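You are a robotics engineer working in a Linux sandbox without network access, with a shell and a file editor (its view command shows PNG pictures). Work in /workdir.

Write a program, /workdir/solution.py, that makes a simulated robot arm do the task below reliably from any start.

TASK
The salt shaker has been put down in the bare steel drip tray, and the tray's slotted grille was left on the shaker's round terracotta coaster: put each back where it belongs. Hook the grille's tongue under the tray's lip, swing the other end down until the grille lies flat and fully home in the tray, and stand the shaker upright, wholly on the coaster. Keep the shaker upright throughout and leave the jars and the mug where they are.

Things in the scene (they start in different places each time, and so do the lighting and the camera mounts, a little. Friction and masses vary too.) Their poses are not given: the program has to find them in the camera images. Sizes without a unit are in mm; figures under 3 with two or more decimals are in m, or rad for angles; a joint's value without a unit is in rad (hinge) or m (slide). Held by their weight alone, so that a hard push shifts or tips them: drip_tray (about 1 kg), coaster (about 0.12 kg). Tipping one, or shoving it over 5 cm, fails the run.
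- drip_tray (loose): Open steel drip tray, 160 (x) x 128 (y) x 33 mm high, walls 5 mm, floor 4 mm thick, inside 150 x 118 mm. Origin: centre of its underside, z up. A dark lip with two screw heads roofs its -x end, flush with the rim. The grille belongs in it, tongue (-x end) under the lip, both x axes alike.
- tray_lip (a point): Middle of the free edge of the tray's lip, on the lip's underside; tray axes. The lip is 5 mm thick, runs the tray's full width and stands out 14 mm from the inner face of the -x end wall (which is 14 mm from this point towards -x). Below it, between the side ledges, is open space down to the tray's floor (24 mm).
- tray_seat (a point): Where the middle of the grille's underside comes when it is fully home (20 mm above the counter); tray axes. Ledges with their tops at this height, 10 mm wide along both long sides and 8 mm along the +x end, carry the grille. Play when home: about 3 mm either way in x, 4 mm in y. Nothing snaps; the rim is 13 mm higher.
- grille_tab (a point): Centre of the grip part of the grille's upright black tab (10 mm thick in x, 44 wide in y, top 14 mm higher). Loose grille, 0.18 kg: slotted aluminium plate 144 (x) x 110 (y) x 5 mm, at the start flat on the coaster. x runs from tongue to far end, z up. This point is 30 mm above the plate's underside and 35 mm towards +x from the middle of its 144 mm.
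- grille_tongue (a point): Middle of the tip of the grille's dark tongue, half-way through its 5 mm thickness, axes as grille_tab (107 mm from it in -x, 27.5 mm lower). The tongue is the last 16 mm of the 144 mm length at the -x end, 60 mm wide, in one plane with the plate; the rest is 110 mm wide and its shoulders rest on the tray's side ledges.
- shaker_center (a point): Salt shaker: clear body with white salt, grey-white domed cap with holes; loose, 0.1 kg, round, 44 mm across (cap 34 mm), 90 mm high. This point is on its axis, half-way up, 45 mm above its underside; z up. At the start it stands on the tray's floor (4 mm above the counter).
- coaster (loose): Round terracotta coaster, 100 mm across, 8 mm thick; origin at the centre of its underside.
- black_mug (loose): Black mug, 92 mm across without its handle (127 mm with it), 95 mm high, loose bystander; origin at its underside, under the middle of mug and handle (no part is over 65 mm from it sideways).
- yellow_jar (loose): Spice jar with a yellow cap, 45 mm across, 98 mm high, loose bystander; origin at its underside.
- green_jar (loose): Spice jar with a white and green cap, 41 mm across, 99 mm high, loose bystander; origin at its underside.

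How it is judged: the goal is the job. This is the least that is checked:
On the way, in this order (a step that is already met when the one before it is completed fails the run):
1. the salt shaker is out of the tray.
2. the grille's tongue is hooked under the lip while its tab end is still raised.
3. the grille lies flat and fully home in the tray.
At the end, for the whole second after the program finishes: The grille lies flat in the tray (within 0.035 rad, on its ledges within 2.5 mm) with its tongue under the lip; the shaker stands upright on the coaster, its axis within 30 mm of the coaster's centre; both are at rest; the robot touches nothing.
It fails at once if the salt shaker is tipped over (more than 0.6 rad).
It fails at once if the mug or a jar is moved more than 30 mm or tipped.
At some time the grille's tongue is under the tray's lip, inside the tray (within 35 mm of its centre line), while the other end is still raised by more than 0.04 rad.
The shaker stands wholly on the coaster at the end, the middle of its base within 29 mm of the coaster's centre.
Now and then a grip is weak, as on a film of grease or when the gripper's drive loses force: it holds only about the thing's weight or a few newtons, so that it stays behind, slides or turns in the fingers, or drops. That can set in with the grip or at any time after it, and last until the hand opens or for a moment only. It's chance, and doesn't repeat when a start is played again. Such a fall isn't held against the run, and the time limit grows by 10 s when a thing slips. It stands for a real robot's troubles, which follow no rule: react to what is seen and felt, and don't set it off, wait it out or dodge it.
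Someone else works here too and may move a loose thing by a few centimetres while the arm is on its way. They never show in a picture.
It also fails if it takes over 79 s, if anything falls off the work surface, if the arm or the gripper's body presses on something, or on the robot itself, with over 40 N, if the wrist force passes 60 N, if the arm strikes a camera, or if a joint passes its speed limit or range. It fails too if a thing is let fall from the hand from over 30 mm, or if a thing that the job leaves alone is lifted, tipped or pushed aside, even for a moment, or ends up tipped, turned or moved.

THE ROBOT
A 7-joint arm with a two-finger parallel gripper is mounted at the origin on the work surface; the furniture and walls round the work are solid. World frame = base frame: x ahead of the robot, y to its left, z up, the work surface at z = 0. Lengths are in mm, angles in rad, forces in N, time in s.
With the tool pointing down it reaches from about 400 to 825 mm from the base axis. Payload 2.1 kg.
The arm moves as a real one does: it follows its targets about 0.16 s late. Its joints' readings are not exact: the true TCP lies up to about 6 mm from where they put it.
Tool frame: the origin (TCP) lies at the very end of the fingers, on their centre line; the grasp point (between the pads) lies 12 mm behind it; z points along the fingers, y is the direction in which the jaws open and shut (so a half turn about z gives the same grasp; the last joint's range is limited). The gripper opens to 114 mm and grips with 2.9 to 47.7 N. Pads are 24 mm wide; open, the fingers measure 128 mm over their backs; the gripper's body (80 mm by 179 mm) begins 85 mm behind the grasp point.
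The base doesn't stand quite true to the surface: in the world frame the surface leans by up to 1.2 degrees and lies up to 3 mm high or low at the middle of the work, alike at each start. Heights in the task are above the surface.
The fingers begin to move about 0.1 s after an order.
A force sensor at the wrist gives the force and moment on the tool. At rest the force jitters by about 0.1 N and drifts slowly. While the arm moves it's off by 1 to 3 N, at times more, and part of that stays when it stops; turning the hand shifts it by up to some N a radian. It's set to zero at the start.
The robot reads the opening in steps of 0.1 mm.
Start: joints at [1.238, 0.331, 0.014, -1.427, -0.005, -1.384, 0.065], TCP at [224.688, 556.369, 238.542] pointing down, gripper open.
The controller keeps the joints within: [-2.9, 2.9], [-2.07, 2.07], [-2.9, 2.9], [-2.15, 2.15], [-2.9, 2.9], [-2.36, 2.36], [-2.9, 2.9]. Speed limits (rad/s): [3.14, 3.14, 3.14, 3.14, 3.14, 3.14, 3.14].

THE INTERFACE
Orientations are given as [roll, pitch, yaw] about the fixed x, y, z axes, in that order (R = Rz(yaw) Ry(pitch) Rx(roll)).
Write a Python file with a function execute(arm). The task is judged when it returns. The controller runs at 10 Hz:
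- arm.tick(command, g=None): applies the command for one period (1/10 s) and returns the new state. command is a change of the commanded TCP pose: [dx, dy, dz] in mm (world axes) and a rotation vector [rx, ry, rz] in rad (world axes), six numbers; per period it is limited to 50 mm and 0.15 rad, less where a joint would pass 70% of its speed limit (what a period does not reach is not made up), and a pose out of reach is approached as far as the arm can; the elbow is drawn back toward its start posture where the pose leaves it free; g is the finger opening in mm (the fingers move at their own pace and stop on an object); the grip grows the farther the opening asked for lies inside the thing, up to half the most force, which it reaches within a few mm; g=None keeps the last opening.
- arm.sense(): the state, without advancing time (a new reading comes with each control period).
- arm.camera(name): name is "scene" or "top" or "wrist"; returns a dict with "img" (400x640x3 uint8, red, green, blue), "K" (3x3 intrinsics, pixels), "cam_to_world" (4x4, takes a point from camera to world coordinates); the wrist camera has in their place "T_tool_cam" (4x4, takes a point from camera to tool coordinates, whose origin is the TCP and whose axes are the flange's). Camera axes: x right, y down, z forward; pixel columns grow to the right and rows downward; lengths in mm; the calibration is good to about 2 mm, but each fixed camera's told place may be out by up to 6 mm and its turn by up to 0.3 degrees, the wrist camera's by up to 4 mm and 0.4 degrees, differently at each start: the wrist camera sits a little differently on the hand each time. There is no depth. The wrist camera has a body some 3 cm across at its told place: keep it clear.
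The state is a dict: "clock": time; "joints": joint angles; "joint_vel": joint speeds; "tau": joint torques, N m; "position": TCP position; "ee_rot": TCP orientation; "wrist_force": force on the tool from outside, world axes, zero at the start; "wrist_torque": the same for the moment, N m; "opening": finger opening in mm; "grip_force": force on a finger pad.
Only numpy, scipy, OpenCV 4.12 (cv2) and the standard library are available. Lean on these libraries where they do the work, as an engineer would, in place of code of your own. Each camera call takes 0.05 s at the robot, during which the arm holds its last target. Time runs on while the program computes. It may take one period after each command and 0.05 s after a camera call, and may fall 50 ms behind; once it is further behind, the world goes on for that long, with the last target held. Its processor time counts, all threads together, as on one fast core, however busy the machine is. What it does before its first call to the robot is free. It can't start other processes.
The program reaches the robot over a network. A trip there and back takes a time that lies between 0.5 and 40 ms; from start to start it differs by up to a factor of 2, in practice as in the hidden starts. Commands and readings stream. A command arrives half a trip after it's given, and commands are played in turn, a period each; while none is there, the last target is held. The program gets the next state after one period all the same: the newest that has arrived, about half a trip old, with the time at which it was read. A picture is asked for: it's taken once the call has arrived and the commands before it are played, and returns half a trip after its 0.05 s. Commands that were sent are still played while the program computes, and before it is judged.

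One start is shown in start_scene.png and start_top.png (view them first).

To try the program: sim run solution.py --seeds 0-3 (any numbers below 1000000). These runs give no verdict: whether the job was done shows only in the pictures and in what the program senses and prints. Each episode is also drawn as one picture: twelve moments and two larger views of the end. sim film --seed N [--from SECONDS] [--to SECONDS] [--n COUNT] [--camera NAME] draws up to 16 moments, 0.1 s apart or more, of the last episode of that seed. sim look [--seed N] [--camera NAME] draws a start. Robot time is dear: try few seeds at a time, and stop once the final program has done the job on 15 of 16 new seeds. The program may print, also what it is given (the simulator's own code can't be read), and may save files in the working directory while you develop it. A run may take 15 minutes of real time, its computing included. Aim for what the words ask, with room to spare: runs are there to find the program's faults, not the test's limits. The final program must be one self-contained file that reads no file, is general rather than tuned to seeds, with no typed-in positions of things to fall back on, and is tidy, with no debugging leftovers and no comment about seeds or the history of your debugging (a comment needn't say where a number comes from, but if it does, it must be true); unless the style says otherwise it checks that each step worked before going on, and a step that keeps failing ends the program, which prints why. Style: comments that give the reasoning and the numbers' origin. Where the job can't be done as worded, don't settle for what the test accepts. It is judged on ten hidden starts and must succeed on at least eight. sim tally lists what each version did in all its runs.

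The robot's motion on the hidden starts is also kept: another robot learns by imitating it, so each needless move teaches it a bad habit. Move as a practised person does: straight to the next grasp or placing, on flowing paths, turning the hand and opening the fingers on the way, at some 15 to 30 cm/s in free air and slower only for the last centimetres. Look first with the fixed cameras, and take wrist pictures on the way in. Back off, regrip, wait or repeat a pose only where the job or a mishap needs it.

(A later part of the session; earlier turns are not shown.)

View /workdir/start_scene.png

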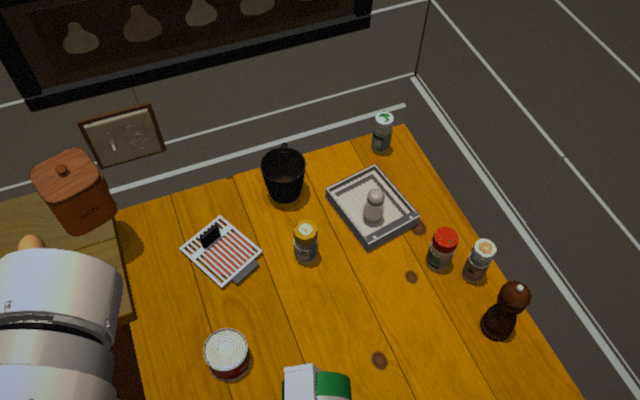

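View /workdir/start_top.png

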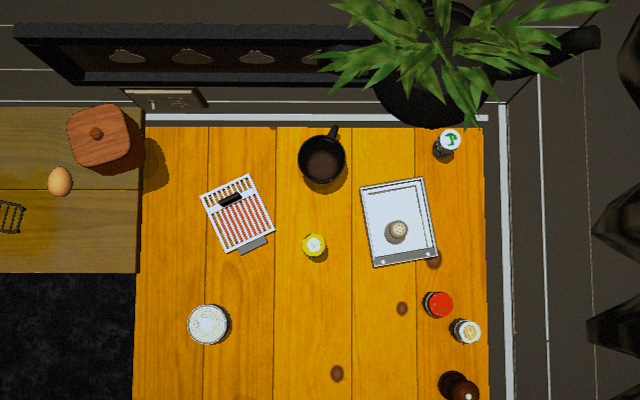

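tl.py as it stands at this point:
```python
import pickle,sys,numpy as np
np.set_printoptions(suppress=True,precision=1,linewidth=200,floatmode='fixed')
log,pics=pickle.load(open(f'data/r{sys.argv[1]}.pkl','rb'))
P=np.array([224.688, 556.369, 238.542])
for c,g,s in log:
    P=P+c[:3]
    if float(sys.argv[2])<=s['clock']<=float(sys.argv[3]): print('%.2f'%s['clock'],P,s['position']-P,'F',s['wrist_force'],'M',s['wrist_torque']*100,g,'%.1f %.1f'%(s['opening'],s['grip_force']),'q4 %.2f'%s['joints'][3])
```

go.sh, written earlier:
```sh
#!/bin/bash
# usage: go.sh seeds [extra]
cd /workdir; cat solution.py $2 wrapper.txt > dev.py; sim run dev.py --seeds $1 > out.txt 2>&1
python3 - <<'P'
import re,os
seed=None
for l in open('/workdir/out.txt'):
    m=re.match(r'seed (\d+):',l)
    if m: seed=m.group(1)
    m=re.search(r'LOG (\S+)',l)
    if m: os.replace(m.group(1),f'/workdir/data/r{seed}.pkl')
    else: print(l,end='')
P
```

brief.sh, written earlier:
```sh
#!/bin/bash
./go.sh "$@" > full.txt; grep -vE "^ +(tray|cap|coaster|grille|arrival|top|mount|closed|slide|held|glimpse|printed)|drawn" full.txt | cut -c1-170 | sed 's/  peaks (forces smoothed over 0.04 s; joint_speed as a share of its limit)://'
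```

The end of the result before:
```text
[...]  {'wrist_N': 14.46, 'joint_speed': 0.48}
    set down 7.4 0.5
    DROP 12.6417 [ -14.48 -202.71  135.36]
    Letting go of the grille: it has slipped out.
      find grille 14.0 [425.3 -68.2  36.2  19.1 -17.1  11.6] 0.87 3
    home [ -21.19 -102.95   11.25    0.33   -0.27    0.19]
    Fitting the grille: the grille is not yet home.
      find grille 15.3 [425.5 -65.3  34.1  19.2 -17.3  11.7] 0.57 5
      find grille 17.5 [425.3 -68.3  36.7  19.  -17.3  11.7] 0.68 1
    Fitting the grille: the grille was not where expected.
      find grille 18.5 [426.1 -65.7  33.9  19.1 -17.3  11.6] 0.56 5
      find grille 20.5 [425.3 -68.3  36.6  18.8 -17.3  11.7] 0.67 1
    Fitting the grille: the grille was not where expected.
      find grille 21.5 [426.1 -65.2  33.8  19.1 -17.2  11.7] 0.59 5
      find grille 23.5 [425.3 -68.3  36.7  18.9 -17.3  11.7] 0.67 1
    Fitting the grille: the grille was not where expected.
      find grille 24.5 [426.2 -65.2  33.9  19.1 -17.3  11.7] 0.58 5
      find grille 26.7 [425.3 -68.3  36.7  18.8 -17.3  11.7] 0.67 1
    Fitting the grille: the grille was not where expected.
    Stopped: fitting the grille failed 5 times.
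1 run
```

```bash
cd /workdir && cat -n solution.py | sed -n 1,430p
```

```bash
cd /workdir && cat -n solution.py | sed -n 431,900p
```

```bash
cd /workdir && cat go.sh brief.sh wrapper.txt drop.tpl sdrop.tpl moved.txt; cat tl.py; python3 tl.py 29 14.2 17
```

```text
     1	"""Put the grille back in the drip tray and the salt shaker back on its coaster.
     2	
     3	Each thing occupies the other's place, so the shaker is first parked on free counter between the two,
     4	then the grille is hooked into the tray, then the shaker goes onto the coaster.
     5	
     6	The top camera gives the layout; the wrist camera refines each pose on the way in, by fitting the
     7	thing's known edges to the picture. Every step ends with a check and is repeated from what is then seen.
     8	Lengths are in mm and angles in rad. Poses are 4x4 matrices. The grille's origin is the middle of its
     9	underside; the shaker is given by the middle of its base, the coaster by the middle of its top.
    10	"""
    11	from contextlib import suppress
    12	
    13	import cv2
    14	import numpy as np
    15	from scipy.spatial.transform import Rotation
    16	
    17	cv2.setNumThreads(1)  # the time of all threads counts
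    18	
    19	# The arm
    20	PERIOD = 0.1
    21	START_TCP = (224.688, 556.369, 238.542)  # the robot's stated start, from which the commands count
    22	WRIST = 340.0  # TCP to wrist centre, fitted to the joint readings
    23	NEAREST = 412.0  # near the counter, the elbow's limit keeps the wrist centre about this far from the base axis
    24	FAST, CARRY, SLOW, HOOK, CREEP = 270.0, 175.0, 110.0, 45.0, 12.0  # mm/s
    25	ACCEL = 600.0  # mm/s^2
    26	LEVER = 190.0  # mm of path that a radian counts for: at FAST a turn stays under 0.15 rad a period
    27	TOUCH = 2.0  # N; in slow motion the force reading scatters by about 0.5 N
    28	BUMP = 12.0  # N; more than turning and accelerating shift the reading by
    29	FIRM = 15.0  # N; a sound grip reads about 23.5 N
    30	
    31	# The job
    32	CLEAR = 125.0  # passing height: the jars and the mug are up to 99 mm high
    33	SHAKER_HEIGHT, SHAKER_RADIUS = 90.0, 22.0
    34	HOLE_RING = 5.9  # the cap has a hole on its axis and six at this radius (measured in wrist pictures)
    35	# Fingertips' height on the shaker: 9 mm above the tray's rim, and deep enough that a shaker which slides
    36	# onto the counter is still between the pads. It tapers there, so the opening tells how far it has slid.
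    37	SHAKER_GRIP = 38.0
    38	TAPER, CAP_WIDTH = 0.3, 33.6  # mm of opening for each mm of height, down to the cap (measured with the fingers)
    39	TAB_GRIP = 15.0  # fingertips above the grille's underside: 10 mm off the plate, 29 mm of tab between the pads
    40	SHAKER_OPEN, TAB_OPEN = 66.0, 38.0  # 14 mm to spare on either side
    41	SHAKER_LOST, TAB_LOST = 30.0, 8.5  # openings below which the fingers hold nothing
    42	# The lower edge of the grille's shoulders in the tray's frame. At ENTRY_X the tongue's tip passes the lip
    43	# by 7 mm. SLIDE_Z lies between the ledges (20 mm) and the height at which the tongue meets the lip (23 mm).
    44	ENTRY_X, HOME_X, HOVER_Z, SLIDE_Z, SEAT_Z = -38.0, -56.3, 58.0, 21.3, 20.0
    45	TRIES = 5
    46	
    47	inv, norm = np.linalg.inv, np.linalg.norm
    48	
    49	
    50	class Mishap(Exception):
    51	    """A step has gone wrong."""
    52	
    53	
    54	# ---------------------------------------------------------------- geometry
    55	
    56	def pose(p=(0, 0, 0), rotvec=(0, 0, 0)):
    57	    T = np.eye(4)
    58	    T[:3, :3] = Rotation.from_rotvec(rotvec).as_matrix()
    59	    T[:3, 3] = p
    60	    return T
    61	
    62	
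    63	def at(T, p):
    64	    return np.asarray(p, float) @ T[:3, :3].T + T[:3, 3]
    65	
    66	
    67	def gap(A, B):
    68	    """Shift and rotation vector from A to B, in A's axes."""
    69	    D = inv(A) @ B
    70	    return np.r_[D[:3, 3], Rotation.from_matrix(D[:3, :3]).as_rotvec()]
    71	
    72	
    73	def yaw_of(T):
    74	    return np.arctan2(T[1, 0], T[0, 0])
    75	
    76	
    77	def raised(T, dz):
    78	    return pose((0, 0, dz)) @ T
    79	
    80	
    81	def at_height(T, z):
    82	    return raised(T, z - T[2, 3])
    83	
    84	
    85	def apart(A, B):
    86	    """Level distance between two poses."""
    87	    return norm((A - B)[:2, 3])
    88	
    89	
    90	def outside(T, half, points):
    91	    """Level distance of points from a rectangle of the given half sizes about T."""
    92	    return norm(np.maximum(np.abs(at(inv(T), points)[..., :2]) - half, 0), axis=-1)
    93	
    94	
    95	def pointing_down(p, yaw, lean=0.0):
    96	    """Tool pose with the fingers down; a lean moves the wrist towards the tool's +x."""
    97	    return pose(p, (0, 0, yaw)) @ pose(rotvec=(np.pi, 0, 0)) @ pose(rotvec=(0, -lean, 0))
    98	
    99	
   100	def tool_pose(state):
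   101	    return pose(state["position"], Rotation.from_euler("xyz", state["ee_rot"]).as_rotvec())
   102	
   103	
   104	def grid(half, step):
   105	    return np.meshgrid(*[np.arange(-half, half + 1) * step] * 2)
   106	
   107	
   108	# ---------------------------------------------------------------- models of the things
   109	
   110	def edge_points(segments, step):
   111	    """Rows of (point, tangent, outward direction, depth of the side wall below the edge)."""
   112	    rows = []
   113	    for a, b, out, depth in segments:
   114	        a, b = np.array(a, float), np.array(b, float)
   115	        n = max(1, int(norm(b - a) / step))
   116	        rows += [np.r_[a + u * (b - a), (b - a) / norm(b - a), out, depth] for u in (np.arange(n) + 0.5) / n]
   117	    return np.array(rows)
   118	
   119	
   120	def box_sides(x0, x1, y0, y1, height, inset=3, sign=1):
   121	    """Upper edges of a box (-y, +y, -x, +x), short of the corners; sign -1 makes it a hole."""
   122	    z = height
   123	    return [((x0 + inset, y0, z), (x1 - inset, y0, z), (0, -sign, 0), z),
   124	            ((x0 + inset, y1, z), (x1 - inset, y1, z), (0, sign, 0), z),
   125	            ((x0, y0 + inset, z), (x0, y1 - inset, z), (-sign, 0, 0), z),
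   126	            ((x1, y0 + inset, z), (x1, y1 - inset, z), (sign, 0, 0), z)]
   127	
   128	
   129	def box_corners(xs, ys, zs):
   130	    return np.array([(x, y, z) for x in xs for y in ys for z in zs], float)
   131	
   132	
   133	TRAY_HALF, GRILLE_HALF = (80, 64), (72, 55)
   134	# The rim is rounded; this box gives its silhouette (fitted to wrist pictures from several sides).
   135	TRAY_EDGES = edge_points(box_sides(-79.7, 80, -64.5, 64.5, 30.7), 4)
   136	GRILLE_OUTLINE = edge_points(
   137	    [side for i, side in enumerate(box_sides(-56, 72, -55, 55, 5)) if i != 2]
   138	    + box_sides(-72, -56, -30, 30, 5)[:3]
   139	    + [((-56, 33 * s, 5), (-56, 53 * s, 5), (-1, 0, 0), 5) for s in (-1, 1)], 4)
   140	# Ten slots, cut in two by the bar that carries the tab (measured in wrist pictures), and the tongue's root.
   141	SLOT_PITCH = 10.12
   142	GRILLE_EDGES = np.r_[
   143	    GRILLE_OUTLINE,
   144	    edge_points([side for y in (np.arange(10) - 4.5) * SLOT_PITCH for x0, x1 in ((-49.5, 28), (42, 65.5))
   145	                 for side in box_sides(x0, x1, y - 2.35, y + 2.35, 5, inset=2, sign=-1)], 18),
   146	    edge_points([((-56, -28, 5), (-56, 28, 5), (-1, 0, 0), 0)], 4)]
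   147	# The pictures show the grille a little smaller than it is; this brings its seen and felt heights together.
   148	GRILLE_OUTLINE[:, :2] *= 0.989
   149	GRILLE_EDGES[:, :2] *= 0.989
   150	TAB_ENDS, TAB_BAR = box_corners((35,), (-18, 18), (9, 24, 38)), box_corners((35,), (-50, -42, 42, 50), (5,))
   151	# For the coarse search: rectangles (x0, x1, half width), width of the solid border, height of the outline.
   152	TRAY_SHAPE = ([(-80, 80, 64)], 20, 18)
   153	GRILLE_SHAPE = ([(-56, 72, 55), (-72, -40, 30)], 7, 3)
   154	# Convex solids, a little oversize, to mask what a thing hides.
   155	GRILLE_SOLIDS = [box_corners((-57, 73), (-56, 56), (0, 5)), box_corners((-73, -56), (-31, 31), (0, 5))]
   156	SHAKER_SOLIDS = [np.array([(r * np.cos(a), r * np.sin(a), z) for a in np.arange(12) * np.pi / 6
   157	                           for r, z in ((24, 0), (18, SHAKER_HEIGHT))])]
   158	
   159	
   160	def finger_edges(opening):
   161	    """The fingers' backs and the pads' edges in the tool frame (triangulated from wrist pictures)."""
   162	    segments = []
   163	    for s in (-1, 1):
   164	        y = s * opening / 2
   165	        segments += [((11.5, y + s * 6.9, -4.5), (11.5, y + s * 11.0, -86.5), (0, s, 0), 0),
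   166	                     ((9, y, -2.5), (-9, y, -2.5), (0, -s, 0), 0),
   167	                     ((-11.5, y, -5.5), (-11.5, y, -55.5), (0, -s, 0), 0)]
   168	    return edge_points(segments, 2.5)
   169	
   170	
   171	def finger_solids(opening):
   172	    y = opening / 2
   173	    finger = np.r_[box_corners((-13, 13), (y - 1, y + 8), (1,)), box_corners((-13, 13), (y - 1, y + 13), (-95,))]
   174	    carriage = box_corners((-18, 20), (y - 2, y + 33), (-90, -125))
   175	    return [solid * (1, s, 1) for solid in (finger, carriage) for s in (-1, 1)]
   176	
   177	
   178	# ---------------------------------------------------------------- vision
   179	
   180	class View:
   181	    """A picture with its camera pose T. The counter is orange and the things sought are grey, so the
   182	    layer `wood` (red minus blue over brightness: 1 on the counter, 0 on grey) outlines them in any shadow."""
   183	
   184	    def __init__(self, img, K, T):
   185	        self.K, self.T = np.asarray(K, float), np.asarray(T, float)
   186	        red, self.green, self.blue = cv2.split(img.astype(np.float32))
   187	        self.light = red + self.green + self.blue
   188	        self.log_light = np.log(self.light + 20)
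   189	        self.tint = red - self.blue
   190	        warm = self.tint / (self.light + 15)
   191	        counter = warm[::4, ::4][warm[::4, ::4] > 0.22]
   192	        self.wood = warm / (np.median(counter) if counter.size else 1)
   193	        self.clear = np.ones(img.shape[:2], np.float32)
   194	        self.tool = None  # for a wrist picture, the tool's pose when it was taken
   195	
   196	    def project(self, points):
   197	        p = at(inv(self.T), points) @ self.K.T
   198	        return p[..., :2] / np.maximum(p[..., 2:], 1)
   199	
   200	    def hide(self, T, solids):
   201	        for solid in solids:
   202	            cv2.fillConvexPoly(self.clear, cv2.convexHull(self.project(at(T, solid)).round().astype(np.int32)), 0)
   203	
   204	    @staticmethod
   205	    def sample(layer, uv):
   206	        uv = uv.astype(np.float32)
   207	        return cv2.remap(layer, uv.reshape(len(uv), -1, 2), None, cv2.INTER_LINEAR).reshape(uv.shape[:-1])
   208	
   209	    def plan(self, layer, centre, half, step):
   210	        """A layer as seen from above in the xy plane of the pose `centre`, at `step` mm a cell."""
   211	        corner = centre @ pose((-half * step, -half * step, 0))
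   212	        H = self.K @ (inv(self.T) @ corner)[:3, [0, 1, 3]] @ np.diag([step, step, 1])
   213	        return cv2.warpPerspective(layer, H, (2 * half + 1,) * 2, flags=cv2.INTER_LINEAR | cv2.WARP_INVERSE_MAP)
   214	
   215	    def redness(self):
   216	        """How much redder in hue than the counter: about 0.3 on terracotta."""
   217	        hue = cv2.blur(self.green - self.blue, (3, 3)) / np.maximum(cv2.blur(self.tint, (3, 3)), 8)
   218	        counter = hue[::4, ::4][self.wood[::4, ::4] > 0.8]
   219	        return (np.median(counter) if counter.size else 0) - hue
   220	
   221	
   222	COLOUR = ("colour",)  # grey against the counter: the silhouette
   223	ANY_CUE = ("colour", "shade")  # also a top face against something darker, for the grille over the tray
   224	
   225	
   226	def measure_edges(view, edges, T, reach, cue):
   227	    """Look across each model edge, up to `reach` pixels either way, for the edge in the picture."""
   228	    p, tangent, out = edges[:, :3].copy(), edges[:, 3:6], edges[:, 6:9]
   229	    if cue == "colour":
   230	        layer, linear = view.wood, view.tint
   231	        # Where a side wall faces the camera, its foot makes the silhouette.
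   232	        p[:, 2] -= edges[:, 9] * (np.sum((at(inv(T), view.T[:3, 3]) - p) * out, 1) > 0)
   233	    else:
   234	        layer, linear = -4 * view.log_light, -view.light
   235	    uv, ahead, aside = view.project(at(T, np.stack([p, p + tangent, p + out])))
   236	    normal = (ahead - uv) @ [[0, 1], [-1, 0]]
   237	    normal *= (np.sign(np.sum(normal * (aside - uv), 1)) / (norm(normal, axis=1) + 1e-9))[:, None]
   238	    t = np.arange(-reach - 1, reach + 1.01, 0.5)
   239	    line = uv[:, None] + t[:, None] * normal[:, None]
   240	    clear = view.sample(view.clear, line) > 0.99
   241	    seen = clear[:, len(t) // 2]
   242	    level = view.sample(layer, line)
   243	    rise = (level[:, 4:] - level[:, :-4]) * (clear[:, 4:] & clear[:, :-4])
   244	    t = t[2:-2]
   245	    best = np.argmax(np.minimum(rise, 0.7) * (1 - 0.4 * np.abs(t) / reach) + 0.1 * np.tanh(rise), 1)
   246	    found = rise[np.arange(len(p)), best] > 0.25
   247	    # The exact place comes from a layer that mixes linearly; a ratio would be drawn to the dark side.
   248	    across = t[best, None] + np.arange(-2, 2.01, 0.5)
   249	    mix = view.sample(linear, uv[:, None] + across[..., None] * normal[:, None])
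   250	    mix = np.clip((mix - mix[:, :1]) / np.maximum(mix[:, -1:] - mix[:, :1], 5), 0, 1)
   251	    return p, normal, t[best] + 2.25 - 0.5 * mix.sum(1), found, seen
   252	
   253	
   254	def fit(view, edges, guess, sigma, reaches, start=None, cues=COLOUR):
   255	    """Robust Gauss-Newton fit of a pose to the picture's edges, held to `guess` by the spreads `sigma`.
   256	    Returns the pose and the share of the visible model edges that the picture bears out."""
   257	    T = guess if start is None else start
   258	    prior = np.diag(1 / np.square(sigma))
   259	    for reach in reaches:
   260	        p, normal, offset, found, seen = map(
   261	            np.concatenate, zip(*[measure_edges(view, edges, T, reach, cue) for cue in cues]))
   262	        C = inv(view.T) @ T
   263	        q = at(C, p)
   264	        slope = np.c_[normal, -np.sum(normal * q[:, :2], 1) / q[:, 2]] * (view.K[0, 0] / q[:, 2:]) @ C[:3, :3]
   265	        J = np.c_[slope, np.cross(p, slope)]
   266	        away, step = gap(guess, T), np.zeros(6)
   267	        for scale in np.maximum(reach / np.array([0.7, 1.2, 2, 3]), 1.0):
   268	            w = found / (1 + ((offset - J @ step) / scale) ** 2) ** 2 / np.sqrt(scale)
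   269	            step = np.linalg.solve(J.T * w @ J + prior, J.T * w @ offset - prior @ away)
   270	        T = T @ pose(step[:3], step[3:])
   271	    good = (found & (np.abs(offset - J @ step) < 1.2)).reshape(len(cues), -1).any(0)
   272	    return T, good.sum() / max(seen.sum() / len(cues), 0.3 * len(edges))
   273	
   274	
   275	def best_match(plan, stencil, step):
   276	    scores = cv2.matchTemplate(plan.astype(np.float32), stencil.astype(np.float32), cv2.TM_CCORR)
   277	    _, score, _, cell = cv2.minMaxLoc(scores)
   278	    return score, np.r_[(np.array(cell) - len(scores) // 2) * step, 0]
   279	
   280	
   281	def disc_stencil(radius, ring, step):
   282	    r = np.hypot(*grid(int((radius + ring) / step), step))
   283	    inside, around = r < radius, (r > radius) & (r < radius + ring)
   284	    return inside / inside.sum() - around / around.sum()
   285	
   286	
   287	def search(view, shape, centre, span, yaws, step=4.0):
   288	    """Coarse pose of a flat-lying grey shape with counter around it."""
   289	    rects, border, height = shape
   290	    half = int(120 / step)
   291	    plan = view.plan((np.clip(view.wood, 0, 1) - 0.5) * view.clear, raised(pose(centre), height),
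   292	                     half + int(span / step), step)
   293	    matches = []
   294	    for yaw in yaws:
   295	        x, y = grid(half, step)
   296	        x, y = np.cos(yaw) * x + np.sin(yaw) * y, np.abs(np.cos(yaw) * y - np.sin(yaw) * x)
   297	        out = np.min([np.maximum(np.maximum(x0 - x, x - x1), y - w) for x0, x1, w in rects], 0)
   298	        inside, around = (out < 0) & (out > -border), (out > 0) & (out < 12)
   299	        matches.append(best_match(plan, around / around.sum() - inside / inside.sum(), step) + (yaw,))
   300	    _, shift, yaw = max(matches, key=lambda match: match[0])
   301	    return pose(centre + shift, (0, 0, yaw))
   302	
   303	
   304	def track(view, shape, edges, T, sigma):
   305	    """Refine a pose by the silhouette; if that fits badly the thing may have been moved, so search about."""
   306	    fits = [fit(view, edges, T, sigma, (14, 7, 3, 2))]
   307	    if fits[0][1] < 0.8:
   308	        rough = search(view, shape, T[:3, 3], 72, yaw_of(T) + np.arange(-3, 4) * 0.12)
   309	        start = pose(rough[:3, 3], (0, 0, yaw_of(rough) - yaw_of(T))) @ pose(-T[:3, 3]) @ T
   310	        fits.append(fit(view, edges, start, sigma, (14, 7, 3, 2)))
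   311	    return max(fits, key=lambda f: f[1])
   312	
   313	
   314	def best_grille(view, starts):
   315	    """The best fit of the whole grille from several starting poses. A true fit has a share of about 0.65
   316	    or more, a false one about 0.5. One that is a slot out to the side comes close to the true one, so both
   317	    neighbours are tried, and a fit loses up to 0.3 if the ends of its tab are not black in the picture."""
   318	    def refine(G, reaches):
   319	        G, share = fit(view, GRILLE_EDGES, G, (10, 10, 10, 0.1, 0.1, 0.1), reaches, cues=ANY_CUE)
   320	        tab, bar = (view.project(at(G, points)) for points in (TAB_ENDS, TAB_BAR))
   321	        grey = view.sample(view.light, tab) > 0.6 * np.median(view.sample(view.light, bar))
   322	        return G, share - 0.3 * np.mean(grey * view.sample(view.clear, tab))
   323	
   324	    fits = sorted((refine(G, (7, 4, 2)) for G in starts), key=lambda f: -f[1])
   325	    if fits[0][1] < 0.85:
   326	        fits = [refine(G @ pose((0, k * SLOT_PITCH, 0)), (5, 3, 2)) for G, _ in fits[:3] for k in (0, -1, 1)]
   327	    return max(fits, key=lambda f: f[1])
   328	
   329	
   330	def grille_guesses(view, near, span):
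   331	    """Starting poses for a grille that may lie anywhere about `near`: a dark spot may be its tab,
   332	    and the stripes around that spot give its x axis but for a half turn."""
   333	    step = 1.5
   334	    half, level = int(span / step), pose(near + (0, 0, 40))
   335	    light = view.plan(view.log_light, level, half, step)
   336	    clear = cv2.erode(view.plan(view.clear, level, half, step), np.ones((5, 5), np.uint8))
   337	    dx, dy = cv2.Sobel(light, cv2.CV_32F, 1, 0), cv2.Sobel(light, cv2.CV_32F, 0, 1)
   338	    weight = clear / (dx * dx + dy * dy + 0.1)
   339	    cos2, sin2 = (cv2.GaussianBlur(layer * weight, (0, 0), 16) for layer in (dx * dx - dy * dy, 2 * dx * dy))
   340	    around = cv2.GaussianBlur(light * clear, (0, 0), 12) / (cv2.GaussianBlur(clear, (0, 0), 12) + 1e-3)
   341	    score = cv2.GaussianBlur((around - light) * clear, (0, 0), 4) * np.hypot(cos2, sin2)
   342	    eye = view.T[:3, 3]
   343	    for _ in range(4):
   344	        u, v = cv2.minMaxLoc(score)[3]
   345	        cv2.circle(score, (u, v), 16, 0, -1)
   346	        ray = at(level, ((u - half) * step, (v - half) * step, 0)) - eye
   347	        yaw = np.arctan2(sin2[v, u], cos2[v, u]) / 2 + np.pi / 2
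   348	        tabs = [eye + ray * (near[2] + z + 25 - eye[2]) / ray[2] for z in (3, 18, 33)]
   349	        yield [pose(tab, (0, 0, yaw + turn)) @ pose((-35, y, -25))
   350	               for tab in tabs for turn in (0, np.pi) for y in (-10, -5, 0, 5, 10)]
   351	
   352	
   353	def find_cap(view, near, span):
   354	    """Match the pattern of the shaker's seven holes at the height of `near`. Returns score and place.
   355	    A true match scores about 0.2 or more; slots and ragged shadows reach about 0.12."""
   356	    step, margin = 0.5, 24
   357	    half = int(span / step) + margin
   358	    size = 2 * (half - margin) + 1
   359	    light = cv2.GaussianBlur(view.plan(view.log_light, pose(near), half, step), (0, 0), 0.7)
   360	    dots = np.minimum(cv2.morphologyEx(light, cv2.MORPH_BLACKHAT, np.ones((7, 7), np.uint8)), 0.25)
   361	    grey = view.plan(view.clear * (view.wood < 0.55), pose(near), half, step)
   362	    holes = cv2.dilate(dots * grey, np.ones((3, 3), np.uint8))
   363	
   364	    def ring(layer, radius, angles):
   365	        cells = np.round(margin + radius / step * np.c_[np.sin(angles), np.cos(angles)]).astype(int)
   366	        return sum(layer[i:i + size, j:j + size] for i, j in cells)
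   367	
   368	    six = np.arange(6) * np.pi / 3
   369	    score = np.max([ring(holes, HOLE_RING, six + turn) / 7 - ring(holes, HOLE_RING, six + turn + np.pi / 6) / 6
   370	                    for turn in np.arange(6) * np.pi / 18], 0) + ring(holes, 0, [0]) / 7
   371	    score -= ring(dots + 0.1 * (1 - grey), 10.5, np.arange(12) * np.pi / 6) / 12  # plain cap around the holes
   372	    _, best, _, cell = cv2.minMaxLoc(cv2.blur(score, (3, 3)))
   373	    return best, near + np.r_[(np.array(cell) - size // 2) * step, 0]
   374	
   375	
   376	def find_coaster(view, near):
   377	    """Match a terracotta disc; the score is about the part of it that is seen."""
   378	    clay = np.clip(view.redness() / 0.25, 0, 1) * (view.wood > 0.45)
   379	    score, shift = best_match(view.plan((clay - 0.5) * view.clear, pose(near), 66, 2.0), disc_stencil(50, 12, 2.0), 2.0)
   380	    return score, near + shift
   381	
   382	
   383	# ---------------------------------------------------------------- motion
   384	
   385	class Hand:
   386	    """Moves the tool along smooth paths and keeps watch on force and grip."""
   387	
   388	    def __init__(self, arm):
   389	        self.arm = arm
   390	        self.state = arm.sense()
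   391	        self.target = pointing_down(START_TCP, yaw_of(self.now))
   392	        self.velocity = np.zeros(6)
   393	        self.force = np.zeros(3)  # smoothed reading, the zero for the next move
   394	        self.mount = None  # correction of the wrist camera's told place
   395	        self.watch = None  # called every period; raises a Mishap when the grip fails
   396	
   397	    @property
   398	    def now(self):
   399	        return tool_pose(self.state)
   400	
   401	    def step(self, T, opening=None):
   402	        move = np.r_[T[:3, 3] - self.target[:3, 3],
   403	                     Rotation.from_matrix(T[:3, :3] @ self.target[:3, :3].T).as_rotvec()]
   404	        self.state = self.arm.tick(move, opening)
   405	        self.target, self.velocity = T, move * np.repeat([1, LEVER], 3) / PERIOD
   406	        self.force += 0.4 * (self.state["wrist_force"] - self.force)
   407	        if self.watch:
   408	            self.watch()
   409	
   410	    def hold(self, opening=None):
   411	        self.step(self.target, opening)
   412	
   413	    def ease_off(self):
   414	        """The arm runs 0.16 s behind, so on contact the target is already too far in: take it back."""
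   415	        self.step(pose(self.now[:3, 3] - self.target[:3, 3] + (0, 0, 1.2)) @ self.target)
   416	        self.velocity = np.zeros(6)
   417	
   418	    def path(self, vias, speed, end_speed):
   419	        """Yield (pose, distance left) for each period of a path through (pose, corner radius) pairs.
   420	        Position and rotation are treated as one curve, so the hand turns on the way."""
   421	        origin = self.target[:3, :3]
   422	        points = [np.r_[T[:3, 3], LEVER * Rotation.from_matrix(T[:3, :3] @ origin.T).as_rotvec()]
   423	                  for T in [self.target] + [via[0] for via in vias]]
   424	        radii = [via[1] for via in vias]
   425	        lead = min(0.15 * norm(self.velocity), 0.3 * norm(points[1] - points[0]))
   426	        if lead > 2:  # leave in the direction the hand is already going
   427	            points.insert(1, points[0] + lead * self.velocity / norm(self.velocity))
   428	            radii.insert(0, lead)
   429	        line, u = [points[0]], np.linspace(0, 1, 25)[:, None]
   430	        for corner, onward, radius in zip(points[1:-1], points[2:], radii):
```

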